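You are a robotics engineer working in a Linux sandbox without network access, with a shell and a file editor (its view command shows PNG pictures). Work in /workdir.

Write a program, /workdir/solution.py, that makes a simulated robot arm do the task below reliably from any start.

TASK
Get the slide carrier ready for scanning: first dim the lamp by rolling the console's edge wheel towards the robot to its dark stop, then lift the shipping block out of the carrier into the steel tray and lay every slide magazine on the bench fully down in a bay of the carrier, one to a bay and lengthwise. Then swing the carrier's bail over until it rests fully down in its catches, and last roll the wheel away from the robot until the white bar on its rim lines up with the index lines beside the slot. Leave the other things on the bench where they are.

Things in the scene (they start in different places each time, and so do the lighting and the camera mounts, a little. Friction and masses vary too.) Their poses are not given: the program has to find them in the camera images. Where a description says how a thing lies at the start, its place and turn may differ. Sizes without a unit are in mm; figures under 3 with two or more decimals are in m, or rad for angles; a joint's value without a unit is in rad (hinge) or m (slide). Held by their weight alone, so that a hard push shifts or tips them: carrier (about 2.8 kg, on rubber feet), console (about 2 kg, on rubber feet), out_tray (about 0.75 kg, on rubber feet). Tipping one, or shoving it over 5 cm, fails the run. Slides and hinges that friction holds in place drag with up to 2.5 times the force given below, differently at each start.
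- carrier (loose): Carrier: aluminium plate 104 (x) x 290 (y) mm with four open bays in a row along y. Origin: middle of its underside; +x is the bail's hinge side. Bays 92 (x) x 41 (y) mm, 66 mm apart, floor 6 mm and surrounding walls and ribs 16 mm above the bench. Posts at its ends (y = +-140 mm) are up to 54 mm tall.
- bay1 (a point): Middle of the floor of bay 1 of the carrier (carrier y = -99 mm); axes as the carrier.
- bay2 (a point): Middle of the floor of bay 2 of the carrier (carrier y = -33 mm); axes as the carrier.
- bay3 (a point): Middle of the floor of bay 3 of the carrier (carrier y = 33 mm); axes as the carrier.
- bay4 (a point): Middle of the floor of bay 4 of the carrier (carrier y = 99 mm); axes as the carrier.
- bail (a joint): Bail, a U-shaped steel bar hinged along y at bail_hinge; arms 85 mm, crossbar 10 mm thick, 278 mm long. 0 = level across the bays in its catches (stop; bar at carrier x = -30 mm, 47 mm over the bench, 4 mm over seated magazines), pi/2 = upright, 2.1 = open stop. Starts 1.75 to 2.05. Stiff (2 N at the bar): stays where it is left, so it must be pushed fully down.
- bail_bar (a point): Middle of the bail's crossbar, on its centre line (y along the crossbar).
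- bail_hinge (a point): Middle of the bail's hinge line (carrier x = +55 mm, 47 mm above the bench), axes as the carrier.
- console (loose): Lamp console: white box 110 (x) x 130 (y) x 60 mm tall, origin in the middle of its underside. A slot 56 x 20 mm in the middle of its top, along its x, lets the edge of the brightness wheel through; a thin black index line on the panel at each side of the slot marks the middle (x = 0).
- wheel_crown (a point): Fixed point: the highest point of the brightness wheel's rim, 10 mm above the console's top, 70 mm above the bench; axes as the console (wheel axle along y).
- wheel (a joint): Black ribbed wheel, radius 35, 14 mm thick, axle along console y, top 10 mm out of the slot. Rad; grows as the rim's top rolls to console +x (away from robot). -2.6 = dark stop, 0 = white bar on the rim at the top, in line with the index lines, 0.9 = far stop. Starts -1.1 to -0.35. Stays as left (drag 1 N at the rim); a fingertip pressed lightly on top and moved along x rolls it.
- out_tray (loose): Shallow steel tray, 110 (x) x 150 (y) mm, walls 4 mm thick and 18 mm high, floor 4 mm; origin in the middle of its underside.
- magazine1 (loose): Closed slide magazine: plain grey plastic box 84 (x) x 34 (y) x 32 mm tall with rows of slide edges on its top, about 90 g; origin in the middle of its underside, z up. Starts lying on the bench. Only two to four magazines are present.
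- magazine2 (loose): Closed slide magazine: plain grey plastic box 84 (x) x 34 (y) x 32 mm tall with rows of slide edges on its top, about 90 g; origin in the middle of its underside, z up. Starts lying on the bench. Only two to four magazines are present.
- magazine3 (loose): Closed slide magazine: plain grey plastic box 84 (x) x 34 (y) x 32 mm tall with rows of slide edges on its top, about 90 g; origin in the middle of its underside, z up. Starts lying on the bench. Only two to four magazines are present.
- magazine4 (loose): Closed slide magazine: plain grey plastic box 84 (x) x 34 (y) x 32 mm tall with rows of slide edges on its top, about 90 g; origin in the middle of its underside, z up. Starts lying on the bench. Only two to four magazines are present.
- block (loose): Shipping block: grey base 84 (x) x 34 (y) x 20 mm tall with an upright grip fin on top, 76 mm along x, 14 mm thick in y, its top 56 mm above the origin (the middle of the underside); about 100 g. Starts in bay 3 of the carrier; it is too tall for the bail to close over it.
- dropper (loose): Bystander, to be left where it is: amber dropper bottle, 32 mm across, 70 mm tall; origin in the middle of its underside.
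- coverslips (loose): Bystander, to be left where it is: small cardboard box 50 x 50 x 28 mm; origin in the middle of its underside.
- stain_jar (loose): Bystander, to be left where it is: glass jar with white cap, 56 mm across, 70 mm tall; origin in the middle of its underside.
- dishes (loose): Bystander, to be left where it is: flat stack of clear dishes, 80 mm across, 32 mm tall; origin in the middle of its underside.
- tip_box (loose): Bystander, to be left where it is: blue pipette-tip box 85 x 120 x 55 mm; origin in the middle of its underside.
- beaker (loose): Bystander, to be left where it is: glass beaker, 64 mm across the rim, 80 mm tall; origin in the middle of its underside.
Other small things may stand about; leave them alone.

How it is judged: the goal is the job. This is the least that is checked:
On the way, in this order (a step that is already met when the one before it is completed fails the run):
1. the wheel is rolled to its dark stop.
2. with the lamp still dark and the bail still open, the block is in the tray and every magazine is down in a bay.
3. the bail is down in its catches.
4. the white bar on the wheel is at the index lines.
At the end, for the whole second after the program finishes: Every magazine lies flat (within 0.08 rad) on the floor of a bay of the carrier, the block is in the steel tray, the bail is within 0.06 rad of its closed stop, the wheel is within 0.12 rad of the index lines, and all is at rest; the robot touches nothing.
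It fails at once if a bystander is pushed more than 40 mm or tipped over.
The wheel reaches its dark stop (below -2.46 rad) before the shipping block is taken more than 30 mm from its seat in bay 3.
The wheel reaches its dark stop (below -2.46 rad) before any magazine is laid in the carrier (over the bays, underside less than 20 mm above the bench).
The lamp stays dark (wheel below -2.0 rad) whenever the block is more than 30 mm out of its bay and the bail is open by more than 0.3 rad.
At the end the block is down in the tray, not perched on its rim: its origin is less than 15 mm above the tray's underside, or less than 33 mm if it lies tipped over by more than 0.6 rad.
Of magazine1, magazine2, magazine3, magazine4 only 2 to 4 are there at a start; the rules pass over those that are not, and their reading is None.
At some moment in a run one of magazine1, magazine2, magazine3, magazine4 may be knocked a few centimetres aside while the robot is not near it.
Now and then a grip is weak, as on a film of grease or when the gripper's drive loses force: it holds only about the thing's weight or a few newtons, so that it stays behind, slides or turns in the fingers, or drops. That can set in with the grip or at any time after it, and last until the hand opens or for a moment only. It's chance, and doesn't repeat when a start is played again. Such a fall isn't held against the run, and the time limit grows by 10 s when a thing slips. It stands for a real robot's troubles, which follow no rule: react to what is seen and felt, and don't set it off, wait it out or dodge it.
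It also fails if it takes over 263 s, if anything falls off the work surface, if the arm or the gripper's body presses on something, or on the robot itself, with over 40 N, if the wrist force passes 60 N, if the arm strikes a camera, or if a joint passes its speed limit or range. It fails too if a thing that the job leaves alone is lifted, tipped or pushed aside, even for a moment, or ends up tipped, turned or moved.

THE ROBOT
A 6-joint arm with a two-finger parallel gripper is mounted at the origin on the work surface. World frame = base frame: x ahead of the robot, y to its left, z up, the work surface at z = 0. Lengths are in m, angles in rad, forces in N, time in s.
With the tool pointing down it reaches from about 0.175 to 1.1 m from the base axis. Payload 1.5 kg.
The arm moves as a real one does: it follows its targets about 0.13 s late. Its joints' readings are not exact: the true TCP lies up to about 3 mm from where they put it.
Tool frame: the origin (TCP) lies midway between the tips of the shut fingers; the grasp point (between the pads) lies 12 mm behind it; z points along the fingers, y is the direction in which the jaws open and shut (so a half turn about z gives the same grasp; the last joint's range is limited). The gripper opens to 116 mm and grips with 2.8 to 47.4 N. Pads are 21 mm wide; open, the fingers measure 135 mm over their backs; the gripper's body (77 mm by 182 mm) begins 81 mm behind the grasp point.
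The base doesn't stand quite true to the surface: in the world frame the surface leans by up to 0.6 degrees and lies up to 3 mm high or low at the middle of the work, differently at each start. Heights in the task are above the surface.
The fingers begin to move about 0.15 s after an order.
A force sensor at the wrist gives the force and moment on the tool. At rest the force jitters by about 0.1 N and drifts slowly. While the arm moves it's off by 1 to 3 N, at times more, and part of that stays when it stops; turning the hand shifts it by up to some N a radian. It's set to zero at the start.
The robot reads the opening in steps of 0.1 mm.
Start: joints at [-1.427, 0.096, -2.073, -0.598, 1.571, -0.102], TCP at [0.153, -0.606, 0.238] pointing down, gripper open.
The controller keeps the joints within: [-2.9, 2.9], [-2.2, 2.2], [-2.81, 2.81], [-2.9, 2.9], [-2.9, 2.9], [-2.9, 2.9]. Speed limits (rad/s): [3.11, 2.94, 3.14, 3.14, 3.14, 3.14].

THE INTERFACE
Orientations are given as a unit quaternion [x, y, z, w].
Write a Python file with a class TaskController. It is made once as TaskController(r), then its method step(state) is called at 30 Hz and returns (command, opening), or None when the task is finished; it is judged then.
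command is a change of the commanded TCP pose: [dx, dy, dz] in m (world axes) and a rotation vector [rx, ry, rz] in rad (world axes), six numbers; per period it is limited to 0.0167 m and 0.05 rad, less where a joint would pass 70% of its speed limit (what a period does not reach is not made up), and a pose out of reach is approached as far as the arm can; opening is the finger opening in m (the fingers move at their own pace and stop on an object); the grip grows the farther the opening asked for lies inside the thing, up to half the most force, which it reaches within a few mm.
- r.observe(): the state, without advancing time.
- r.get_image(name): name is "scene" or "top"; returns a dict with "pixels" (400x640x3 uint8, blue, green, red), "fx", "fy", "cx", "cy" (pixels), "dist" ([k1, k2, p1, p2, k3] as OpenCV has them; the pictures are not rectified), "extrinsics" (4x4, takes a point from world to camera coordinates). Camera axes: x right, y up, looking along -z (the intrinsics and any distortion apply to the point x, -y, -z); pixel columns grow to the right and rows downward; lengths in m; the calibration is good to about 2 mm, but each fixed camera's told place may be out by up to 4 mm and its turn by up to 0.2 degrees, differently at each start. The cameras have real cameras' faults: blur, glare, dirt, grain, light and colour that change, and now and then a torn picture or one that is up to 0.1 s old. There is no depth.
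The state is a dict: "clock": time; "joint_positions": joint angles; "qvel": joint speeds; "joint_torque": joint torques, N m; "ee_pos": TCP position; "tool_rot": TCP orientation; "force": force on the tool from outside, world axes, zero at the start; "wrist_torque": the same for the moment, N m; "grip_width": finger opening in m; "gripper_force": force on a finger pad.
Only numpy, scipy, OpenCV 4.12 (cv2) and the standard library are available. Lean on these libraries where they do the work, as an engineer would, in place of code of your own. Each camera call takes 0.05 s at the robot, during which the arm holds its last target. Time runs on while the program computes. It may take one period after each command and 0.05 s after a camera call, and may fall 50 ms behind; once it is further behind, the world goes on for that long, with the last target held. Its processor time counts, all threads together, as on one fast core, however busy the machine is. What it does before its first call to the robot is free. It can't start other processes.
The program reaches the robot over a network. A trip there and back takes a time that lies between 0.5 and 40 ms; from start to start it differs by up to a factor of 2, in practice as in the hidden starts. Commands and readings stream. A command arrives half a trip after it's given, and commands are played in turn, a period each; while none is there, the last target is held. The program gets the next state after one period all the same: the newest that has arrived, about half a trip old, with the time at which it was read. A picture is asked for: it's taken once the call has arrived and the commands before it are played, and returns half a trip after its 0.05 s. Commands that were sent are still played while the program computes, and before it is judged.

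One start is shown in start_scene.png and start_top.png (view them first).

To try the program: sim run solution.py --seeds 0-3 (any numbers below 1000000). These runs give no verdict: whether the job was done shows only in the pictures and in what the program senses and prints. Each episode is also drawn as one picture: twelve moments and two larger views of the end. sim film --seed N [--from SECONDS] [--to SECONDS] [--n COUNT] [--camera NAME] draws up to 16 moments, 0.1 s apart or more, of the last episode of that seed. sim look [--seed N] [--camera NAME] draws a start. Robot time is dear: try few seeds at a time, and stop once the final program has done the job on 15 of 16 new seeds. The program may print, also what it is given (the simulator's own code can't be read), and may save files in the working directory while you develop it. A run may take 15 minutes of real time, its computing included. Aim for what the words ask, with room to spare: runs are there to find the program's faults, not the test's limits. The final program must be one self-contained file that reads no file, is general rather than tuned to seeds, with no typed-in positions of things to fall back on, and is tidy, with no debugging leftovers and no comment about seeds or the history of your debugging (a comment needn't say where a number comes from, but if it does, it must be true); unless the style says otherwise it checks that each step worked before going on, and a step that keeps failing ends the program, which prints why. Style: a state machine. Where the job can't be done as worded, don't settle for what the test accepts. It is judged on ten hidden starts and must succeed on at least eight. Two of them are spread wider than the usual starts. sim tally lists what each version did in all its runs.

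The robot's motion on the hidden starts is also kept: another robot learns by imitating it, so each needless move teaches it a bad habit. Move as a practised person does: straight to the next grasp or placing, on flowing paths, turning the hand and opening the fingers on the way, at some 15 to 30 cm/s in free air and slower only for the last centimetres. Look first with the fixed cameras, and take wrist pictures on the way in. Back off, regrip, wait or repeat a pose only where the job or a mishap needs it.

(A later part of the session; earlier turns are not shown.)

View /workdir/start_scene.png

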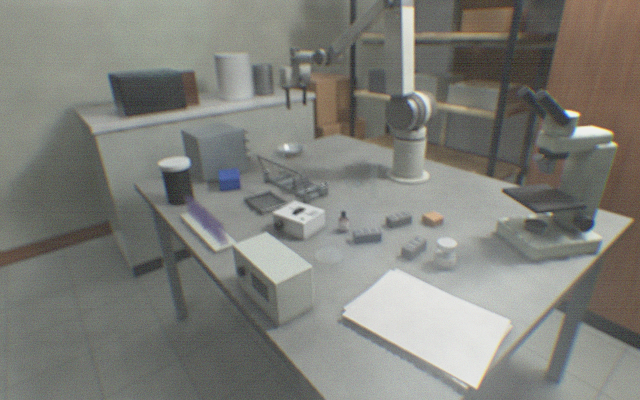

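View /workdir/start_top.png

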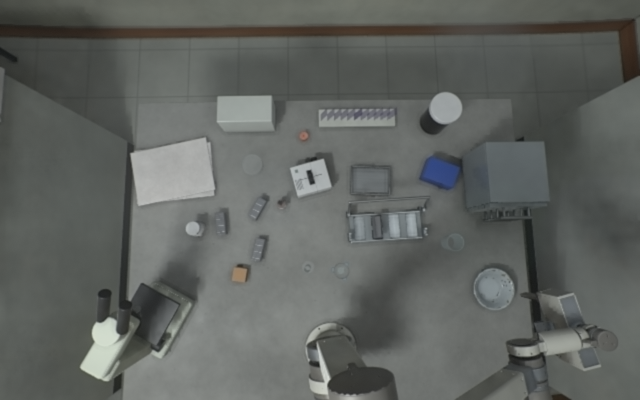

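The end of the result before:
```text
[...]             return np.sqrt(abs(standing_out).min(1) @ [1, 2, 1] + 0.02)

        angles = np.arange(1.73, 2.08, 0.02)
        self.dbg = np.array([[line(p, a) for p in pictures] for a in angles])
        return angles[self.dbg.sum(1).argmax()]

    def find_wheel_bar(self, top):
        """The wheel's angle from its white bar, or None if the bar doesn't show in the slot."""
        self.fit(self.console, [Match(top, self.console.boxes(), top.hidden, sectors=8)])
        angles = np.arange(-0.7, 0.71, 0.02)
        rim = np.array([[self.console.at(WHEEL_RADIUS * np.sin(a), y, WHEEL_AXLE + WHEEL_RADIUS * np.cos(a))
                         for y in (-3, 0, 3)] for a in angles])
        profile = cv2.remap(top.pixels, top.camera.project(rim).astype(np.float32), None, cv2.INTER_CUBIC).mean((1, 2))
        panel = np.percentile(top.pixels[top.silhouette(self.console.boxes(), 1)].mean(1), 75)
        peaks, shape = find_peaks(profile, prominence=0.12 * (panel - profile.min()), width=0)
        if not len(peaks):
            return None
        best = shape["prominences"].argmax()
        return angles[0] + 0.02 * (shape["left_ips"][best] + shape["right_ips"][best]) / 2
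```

```bash
cd /workdir && cat show.py hs.py view.py view2.py t11.py lib0.py; ls logs pics; sim tally
```

View /workdir/start_scene.png

View /workdir/start_top.png

```text
import pickle,sys,glob,os,numpy as np
np.set_printoptions(precision=1,suppress=True,linewidth=220)
def last(n=0): return sorted(glob.glob('/workdir/logs/r*.pkl'),key=os.path.getmtime)[-1-n]
if __name__=='__main__':
  f=sys.argv[1]; d=pickle.load(open(last(int(f)) if f.isdigit() else f,'rb')); a,b,n=float(sys.argv[2]),float(sys.argv[3]),int(sys.argv[4])
  print(d['plane']*1e3,d['errors']*1e3,[p*[1e3,1e3,100] for p in d['poses']])
  for l in [l for l in d['log'] if a<=l['clock']<=b][::n]: print('%.2f'%l['clock'],l['tag'],l['cp']*[1e3,1e3,1e3,100,100],(l['ee_pos']-l['cp'][:3])*1e3,l['F'],l['wrist_torque']*100,'%.0f %.1f %.1f'%(l['w']*1e3,l['grip_width']*1e3,l['gripper_force']))
from show import *
import sys
for f in sys.argv[1:]:
  d=pickle.load(open(f,'rb')); print(f,d['plane']*1e3,d['errors']*1e3,[p*[1e3,1e3,100] for p in d['poses']])
  for h in d['hs']: print('  ',h[0],h[1]*1e3,h[2],h[3])
  print(np.array(d['touches'])*1e3)
from solution import *
from show import last
import pickle,sys
from t7 import draw
def sets(d):
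    out=[];cur={}
    for n,x in d['pics'][1:]:
        if n=='state': out.append((cur,x)); cur={}
        else: cur.setdefault(n,[]).append(x)
    return out
def pictures(d,correct=True):
    S=sets(d); cams=[Camera(S[0][0]['top'][0],.75),Camera(S[0][0]['scene'][0],1.)]
    if correct:
        for c,e in zip(cams,d['errors']): c.correct(e)
    return cams,[([Picture(c,im[n],st) for c,n in zip(cams,('top','scene')) if n in im],st) for im,st in S]
def getlog(f): return pickle.load(open(last(int(f)) if f.isdigit() else f,'rb'))
if __name__=='__main__':
    d=getlog(sys.argv[1]); cams,P=pictures(d); T=[]
    for i in map(int,sys.argv[2:]):
        pics,st=P[i]
        r=[draw(p,[p.hand],st['ee_pos']+[0,0,.08],(55,50),5) for p in pics]
        cv2.putText(r[0],'%d %.1f'%(i,st['clock']),(3,15),0,.5,(0,255,255),1); T.append(np.vstack(r))
    cv2.imwrite('/tmp/m0.png',np.hstack(T))
from view import *
d=getlog(sys.argv[1]); cams,P=pictures(d); T=[]
b=Bench(cams); b.plane=d['plane']; things=[Thing(b,m,p) for m,p in zip([CONSOLE,CARRIER,TRAY]+[MAGAZINE]*9,d['poses'])]
for i in map(int,sys.argv[2:]):
    pics,st=P[i]
    r=[draw(p,[p.hand,things[1].boxes()[[0,1,2,3,13,14,15,16]]]+[t.boxes() for t in things[3:]],things[1].at(0,30,40),(70,45),5) for p in pics]
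    cv2.putText(r[0],'%d %.1f'%(i,st['clock']),(3,15),0,.5,(0,255,255),1); T.append(np.vstack(r))
cv2.imwrite('/tmp/m0.png',np.hstack(T))
from solution import *
from t7 import draw
from lib0 import load
from multiprocessing import Pool
import time
np.set_printoptions(precision=2,suppress=True,linewidth=220)
def one(k):
    d=load(k); t0=time.process_time()
    cams=[Camera(d['top'][0],.75),Camera(d['scene'][0],1.0)]
    pics=[Picture(c,d[n][:2],d['st']) for c,n in zip(cams,('top','scene'))]
    b=Bench(cams); b.find_fixtures(*pics); M=b.find_magazines(pics,9); G=[m for m in M if m.evidence>MAGAZINE_EVIDENCE]
    for m in G: b.enrol(m,m.matches)
    b.adjust(); a=b.find_bail(pics); t1=time.process_time(); w=b.find_wheel_bar(pics[0])
    o=draw(pics[0],[t.boxes()[-1:] for t in b.landmarks],np.array([.5,.02,0]),(135,70),1.75 if 0 else 2)
    u0=cams[0].project(np.array([.5,.02,0])).astype(int)-(135,70)
    for u in cams[0].project(b.bail_points(a))[::8]: cv2.circle(o,np.round((u-u0+.5)*2-.5).astype(int),1,(0,255,0),-1)
    cv2.putText(o,f'{k} {w and round(w,2)}',(3,15),0,.5,(0,255,255),1)
    return k,np.array([m.evidence for m in M]),a,t1-t0,o
if __name__=='__main__':
  with Pool(4) as p: Q=p.map(one,range(56))
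  E=np.sort(np.concatenate([q[1] for q in Q])); print(E[(E>1.1)&(E<1.8)]); print(np.array([q[2] for q in Q]),np.mean([q[3] for q in Q]))
  cv2.imwrite('/tmp/m0.png',np.vstack([np.hstack([q[4] for q in Q[i:i+4]]) for i in range(24,56,4)]))
import numpy as np, cv2, pickle
def load(k): return pickle.load(open(f'/workdir/data/s{k}.pkl','rb'))
def proj(im,P):
    E=im['extrinsics']; c=(P@E[:3,:3].T+E[:3,3])*[1,-1,-1]
    x=c[...,0]/c[...,2]; y=c[...,1]/c[...,2]; k1,k2,p1,p2,k3=im['dist']
    r=x*x+y*y; f=1+r*(k1+r*(k2+r*k3))
    return np.stack([im['fx']*(x*f+2*p1*x*y+p2*(r+2*x*x))+im['cx'],im['fy']*(y*f+p1*(r+2*y*y)+2*p2*x*y)+im['cy']],-1)
def ortho(im,px,z,res=0.002,X=(0.15,0.85),Y=(-0.6,0.6)):
    xs=np.arange(X[1],X[0],-res); ys=np.arange(Y[1],Y[0],-res)
    P=np.stack([*np.meshgrid(xs,ys,indexing='ij'),np.full((len(xs),len(ys)),z)],-1)
    uv=proj(im,P).astype(np.float32)
    return cv2.remap(px,uv[...,0],uv[...,1],cv2.INTER_CUBIC)
def avg(ims): return np.mean([i['pixels'] for i in ims],0).astype(np.float32)
logs:
car.pkl
coarse.pkl
f.pkl
p2.pkl
p3.pkl
r220628_27605.pkl
r220778_29067.pkl
r220803_29070.pkl
r220806_29066.pkl
t1.pkl

pics:
film_25_3.png
film_26_10.png
film_59_10.png
film_62_10.png
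film_62_11.png
film_62_12.png
look_1.png
look_2.png
part_0_3.png
version 1, probe.py: 2 runs, on seeds 0-1; peak wrist force 0 N, highest fall 0 mm, largest shift of a thing to be left alone 0 mm
version 2, probe.py: 22 runs, on seeds 2-23; peak wrist force 0 N, highest fall 0 mm, largest shift of a thing to be left alone 0 mm
version 3, probe2.py: 1 runs, on seeds 3; peak wrist force 2 N, highest fall 0 mm, largest shift of a thing to be left alone 0 mm
version 4, probe3.py: 1 runs, on seeds 10; peak wrist force 14 N, highest fall 0 mm, largest shift of a thing to be left alone 2 mm
version 5, probe.py: 32 runs, on seeds 24-55; peak wrist force 0 N, highest fall 0 mm, largest shift of a thing to be left alone 0 mm
version 6, dev.py: 1 runs, on seeds 10; peak wrist force 43 N, highest fall 0 mm, largest shift of a thing to be left alone 8 mm
version 7, dev.py: 3 runs, on seeds 10-12; peak wrist force 53 N, highest fall 3 mm, largest shift of a thing to be left alone 2 mm
The program as it stands hasn't run.
```

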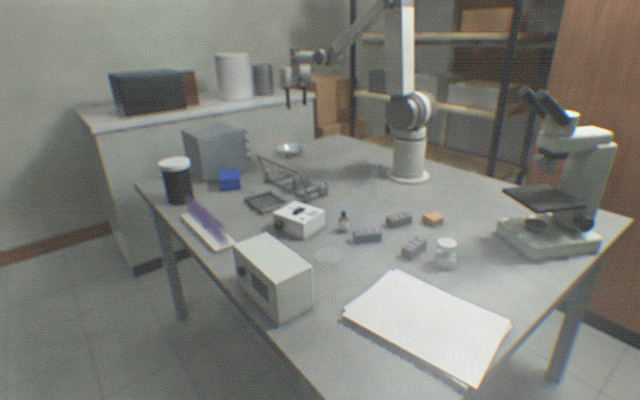

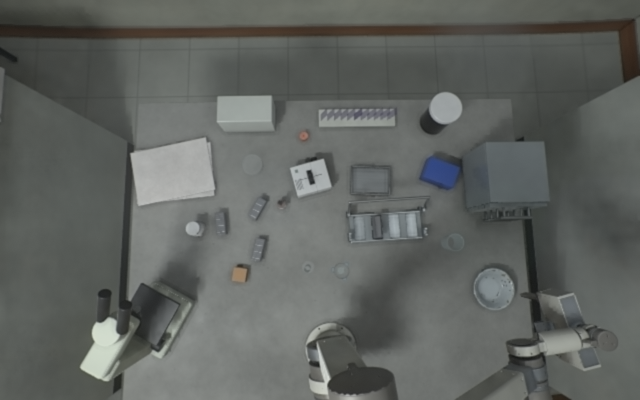

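```bash
cd /workdir && export OMP_NUM_THREADS=1 OPENBLAS_NUM_THREADS=1 && python3 - <<'E'
import pickle,numpy as np
np.set_printoptions(precision=2,suppress=True,linewidth=200)
d=pickle.load(open('logs/r220628_27605.pkl','rb'))
print(d['said'])
for l in d['log'][::1]:
    if np.linalg.norm(l['F'][:2])>5: print('%.2f'%l['clock'],l['tag'],l['ee_pos']*1e3,l['F'])
from lib0 import load
s=load(3)
for n in('top','scene'):
    E=s[n][0]['extrinsics']; print(n,-E[:3,:3].T@E[:3,3])
for f in ['r220778_29067','r220803_29070','r220806_29066']:
    print(f,pickle.load(open('logs/%s.pkl'%f,'rb'))['said'])
E
```

```text
[(0.0, 'found 3 magazines; the bail stands at 1.83 rad'), (9.7583, 'the wheel met its dark stop after 2.58 rad'), (16.7667, 'block down, -2.3 mm from the height expected'), (22.75, 'magazine down, +9.9 mm from the height expected'), (25.85, 'pick_magazine: the hand landed on something'), (26.05, 'done')]
6.46 dim_lamp/stroke [662.95  77.62  64.6 ] [ 5.2  -2.2   7.83]
6.49 dim_lamp/stroke [662.53  77.73  64.58] [ 5.75 -2.56  8.68]
6.53 dim_lamp/stroke [661.84  77.94  64.78] [ 6.11 -2.67  9.99]
6.56 dim_lamp/stroke [660.82  78.24  65.12] [ 5.72 -2.95 10.74]
6.59 dim_lamp/stroke [659.61  78.57  65.61] [ 5.49 -2.78 11.19]
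6.62 dim_lamp/stroke [658.16  78.99  66.1 ] [ 5.34 -2.72 11.57]
6.66 dim_lamp/stroke [656.51  79.42  66.51] [ 4.73 -3.16 11.58]
6.69 dim_lamp/stroke [654.82  79.9   66.94] [ 4.14 -3.16 12.11]
6.72 dim_lamp/stroke [653.15  80.3   67.38] [ 5.26 -3.39 18.9 ]
6.76 dim_lamp/stroke [652.13  80.64  68.38] [ 3.8  -3.97 16.39]
9.16 dim_lamp/stroke [659.35  77.49  66.15] [5.33 2.24 6.64]
9.19 dim_lamp/stroke [657.75  77.69  66.5 ] [5.48 3.28 7.43]
9.22 dim_lamp/stroke [656.22  78.03  66.84] [5.38 3.63 8.3 ]
9.26 dim_lamp/stroke [654.68  78.47  67.08] [5.05 3.56 9.32]
9.29 dim_lamp/stroke [653.24  78.89  67.35] [4.91 3.84 9.51]
9.32 dim_lamp/stroke [652.37  79.21  68.1 ] [ 5.1   0.33 16.68]
9.56 dim_lamp/stroke [640.09  82.31  69.49] [2.95 4.2  7.51]
9.59 dim_lamp/stroke [637.99  82.85  69.51] [3.28 4.24 6.62]
9.62 dim_lamp/stroke [635.96  83.36  69.53] [2.9  4.95 6.  ]
9.72 dim_lamp/stroke [630.8   84.19  69.51] [ 5.22 -0.8   4.88]
9.76 dim_lamp/travel [629.28  84.5   69.46] [ 5.58 -1.44  5.57]
9.79 dim_lamp/travel [627.79  84.89  69.26] [ 6.08 -2.08  6.55]
9.82 dim_lamp/travel [626.67  85.28  69.11] [ 5.57 -1.8   7.92]
9.86 dim_lamp/travel [626.65  85.28  69.07] [ 4.91 -2.    8.27]
25.85 recover/wait [592.42 272.65  31.87] [-23.92  -4.84  52.07]
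25.88 recover/wait [595.12 272.85  31.58] [-20.97  -7.57  58.21]
25.92 recover/wait [597.59 273.66  31.7 ] [-13.22  -5.15  40.99]
25.95 recover/wait [598.4  274.02  31.85] [-8.27 -3.53 25.03]
25.98 recover/wait [598.57 274.14  31.93] [-5.78 -2.06 19.8 ]
top [0.37 0.03 1.37]
scene [1.22 0.92 0.61]
r220778_29067 [(0.0, 'found 4 magazines; the bail stands at 2.01 rad'), (9.35, 'the wheel met its dark stop after 2.32 rad'), (11.9417, 'pick_block: a finger landed on the block'), (12.1417, 'done')]
r220803_29070 [(0.0, 'found 3 magazines; the bail stands at 1.97 rad'), (9.4917, 'the wheel met its dark stop after 2.55 rad'), (15.6, 'block down, -1.2 mm from the height expected'), (21.3417, 'magazine down, +10.0 mm from the height expected'), (26.7583, 'magazine down, +10.4 mm from the height expected'), (26.8583, 'looked again: [(array([ 77.,   4., -20.]), np.float64(1.86))]'), (33.775, 'magazine down, +10.8 mm from the height expected'), (37.3083, 'close_bail: the hand ran into something'), (37.5083, 'done')]
r220806_29066 [(0.0, 'found 3 magazines; the bail stands at 1.83 rad'), (9.3333, 'the wheel met its dark stop after 2.56 rad'), (15.65, 'block down, -2.8 mm from the height expected'), (21.1667, 'magazine down, -1.2 mm from the height expected'), (21.2667, 'looked again: [(array([ 40., -11.,  30.]), np.float64(1.88))]'), (28.3917, 'magazine down, +3.2 mm from the height expected'), (36.4083, 'magazine down, +9.5 mm from the height expected'), (40.5417, 'bail down, +3.7 mm from the height expected'), (40.5417, 'close_bail: the bail stopped short of its catches'), (40.7417, 'done')]
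```

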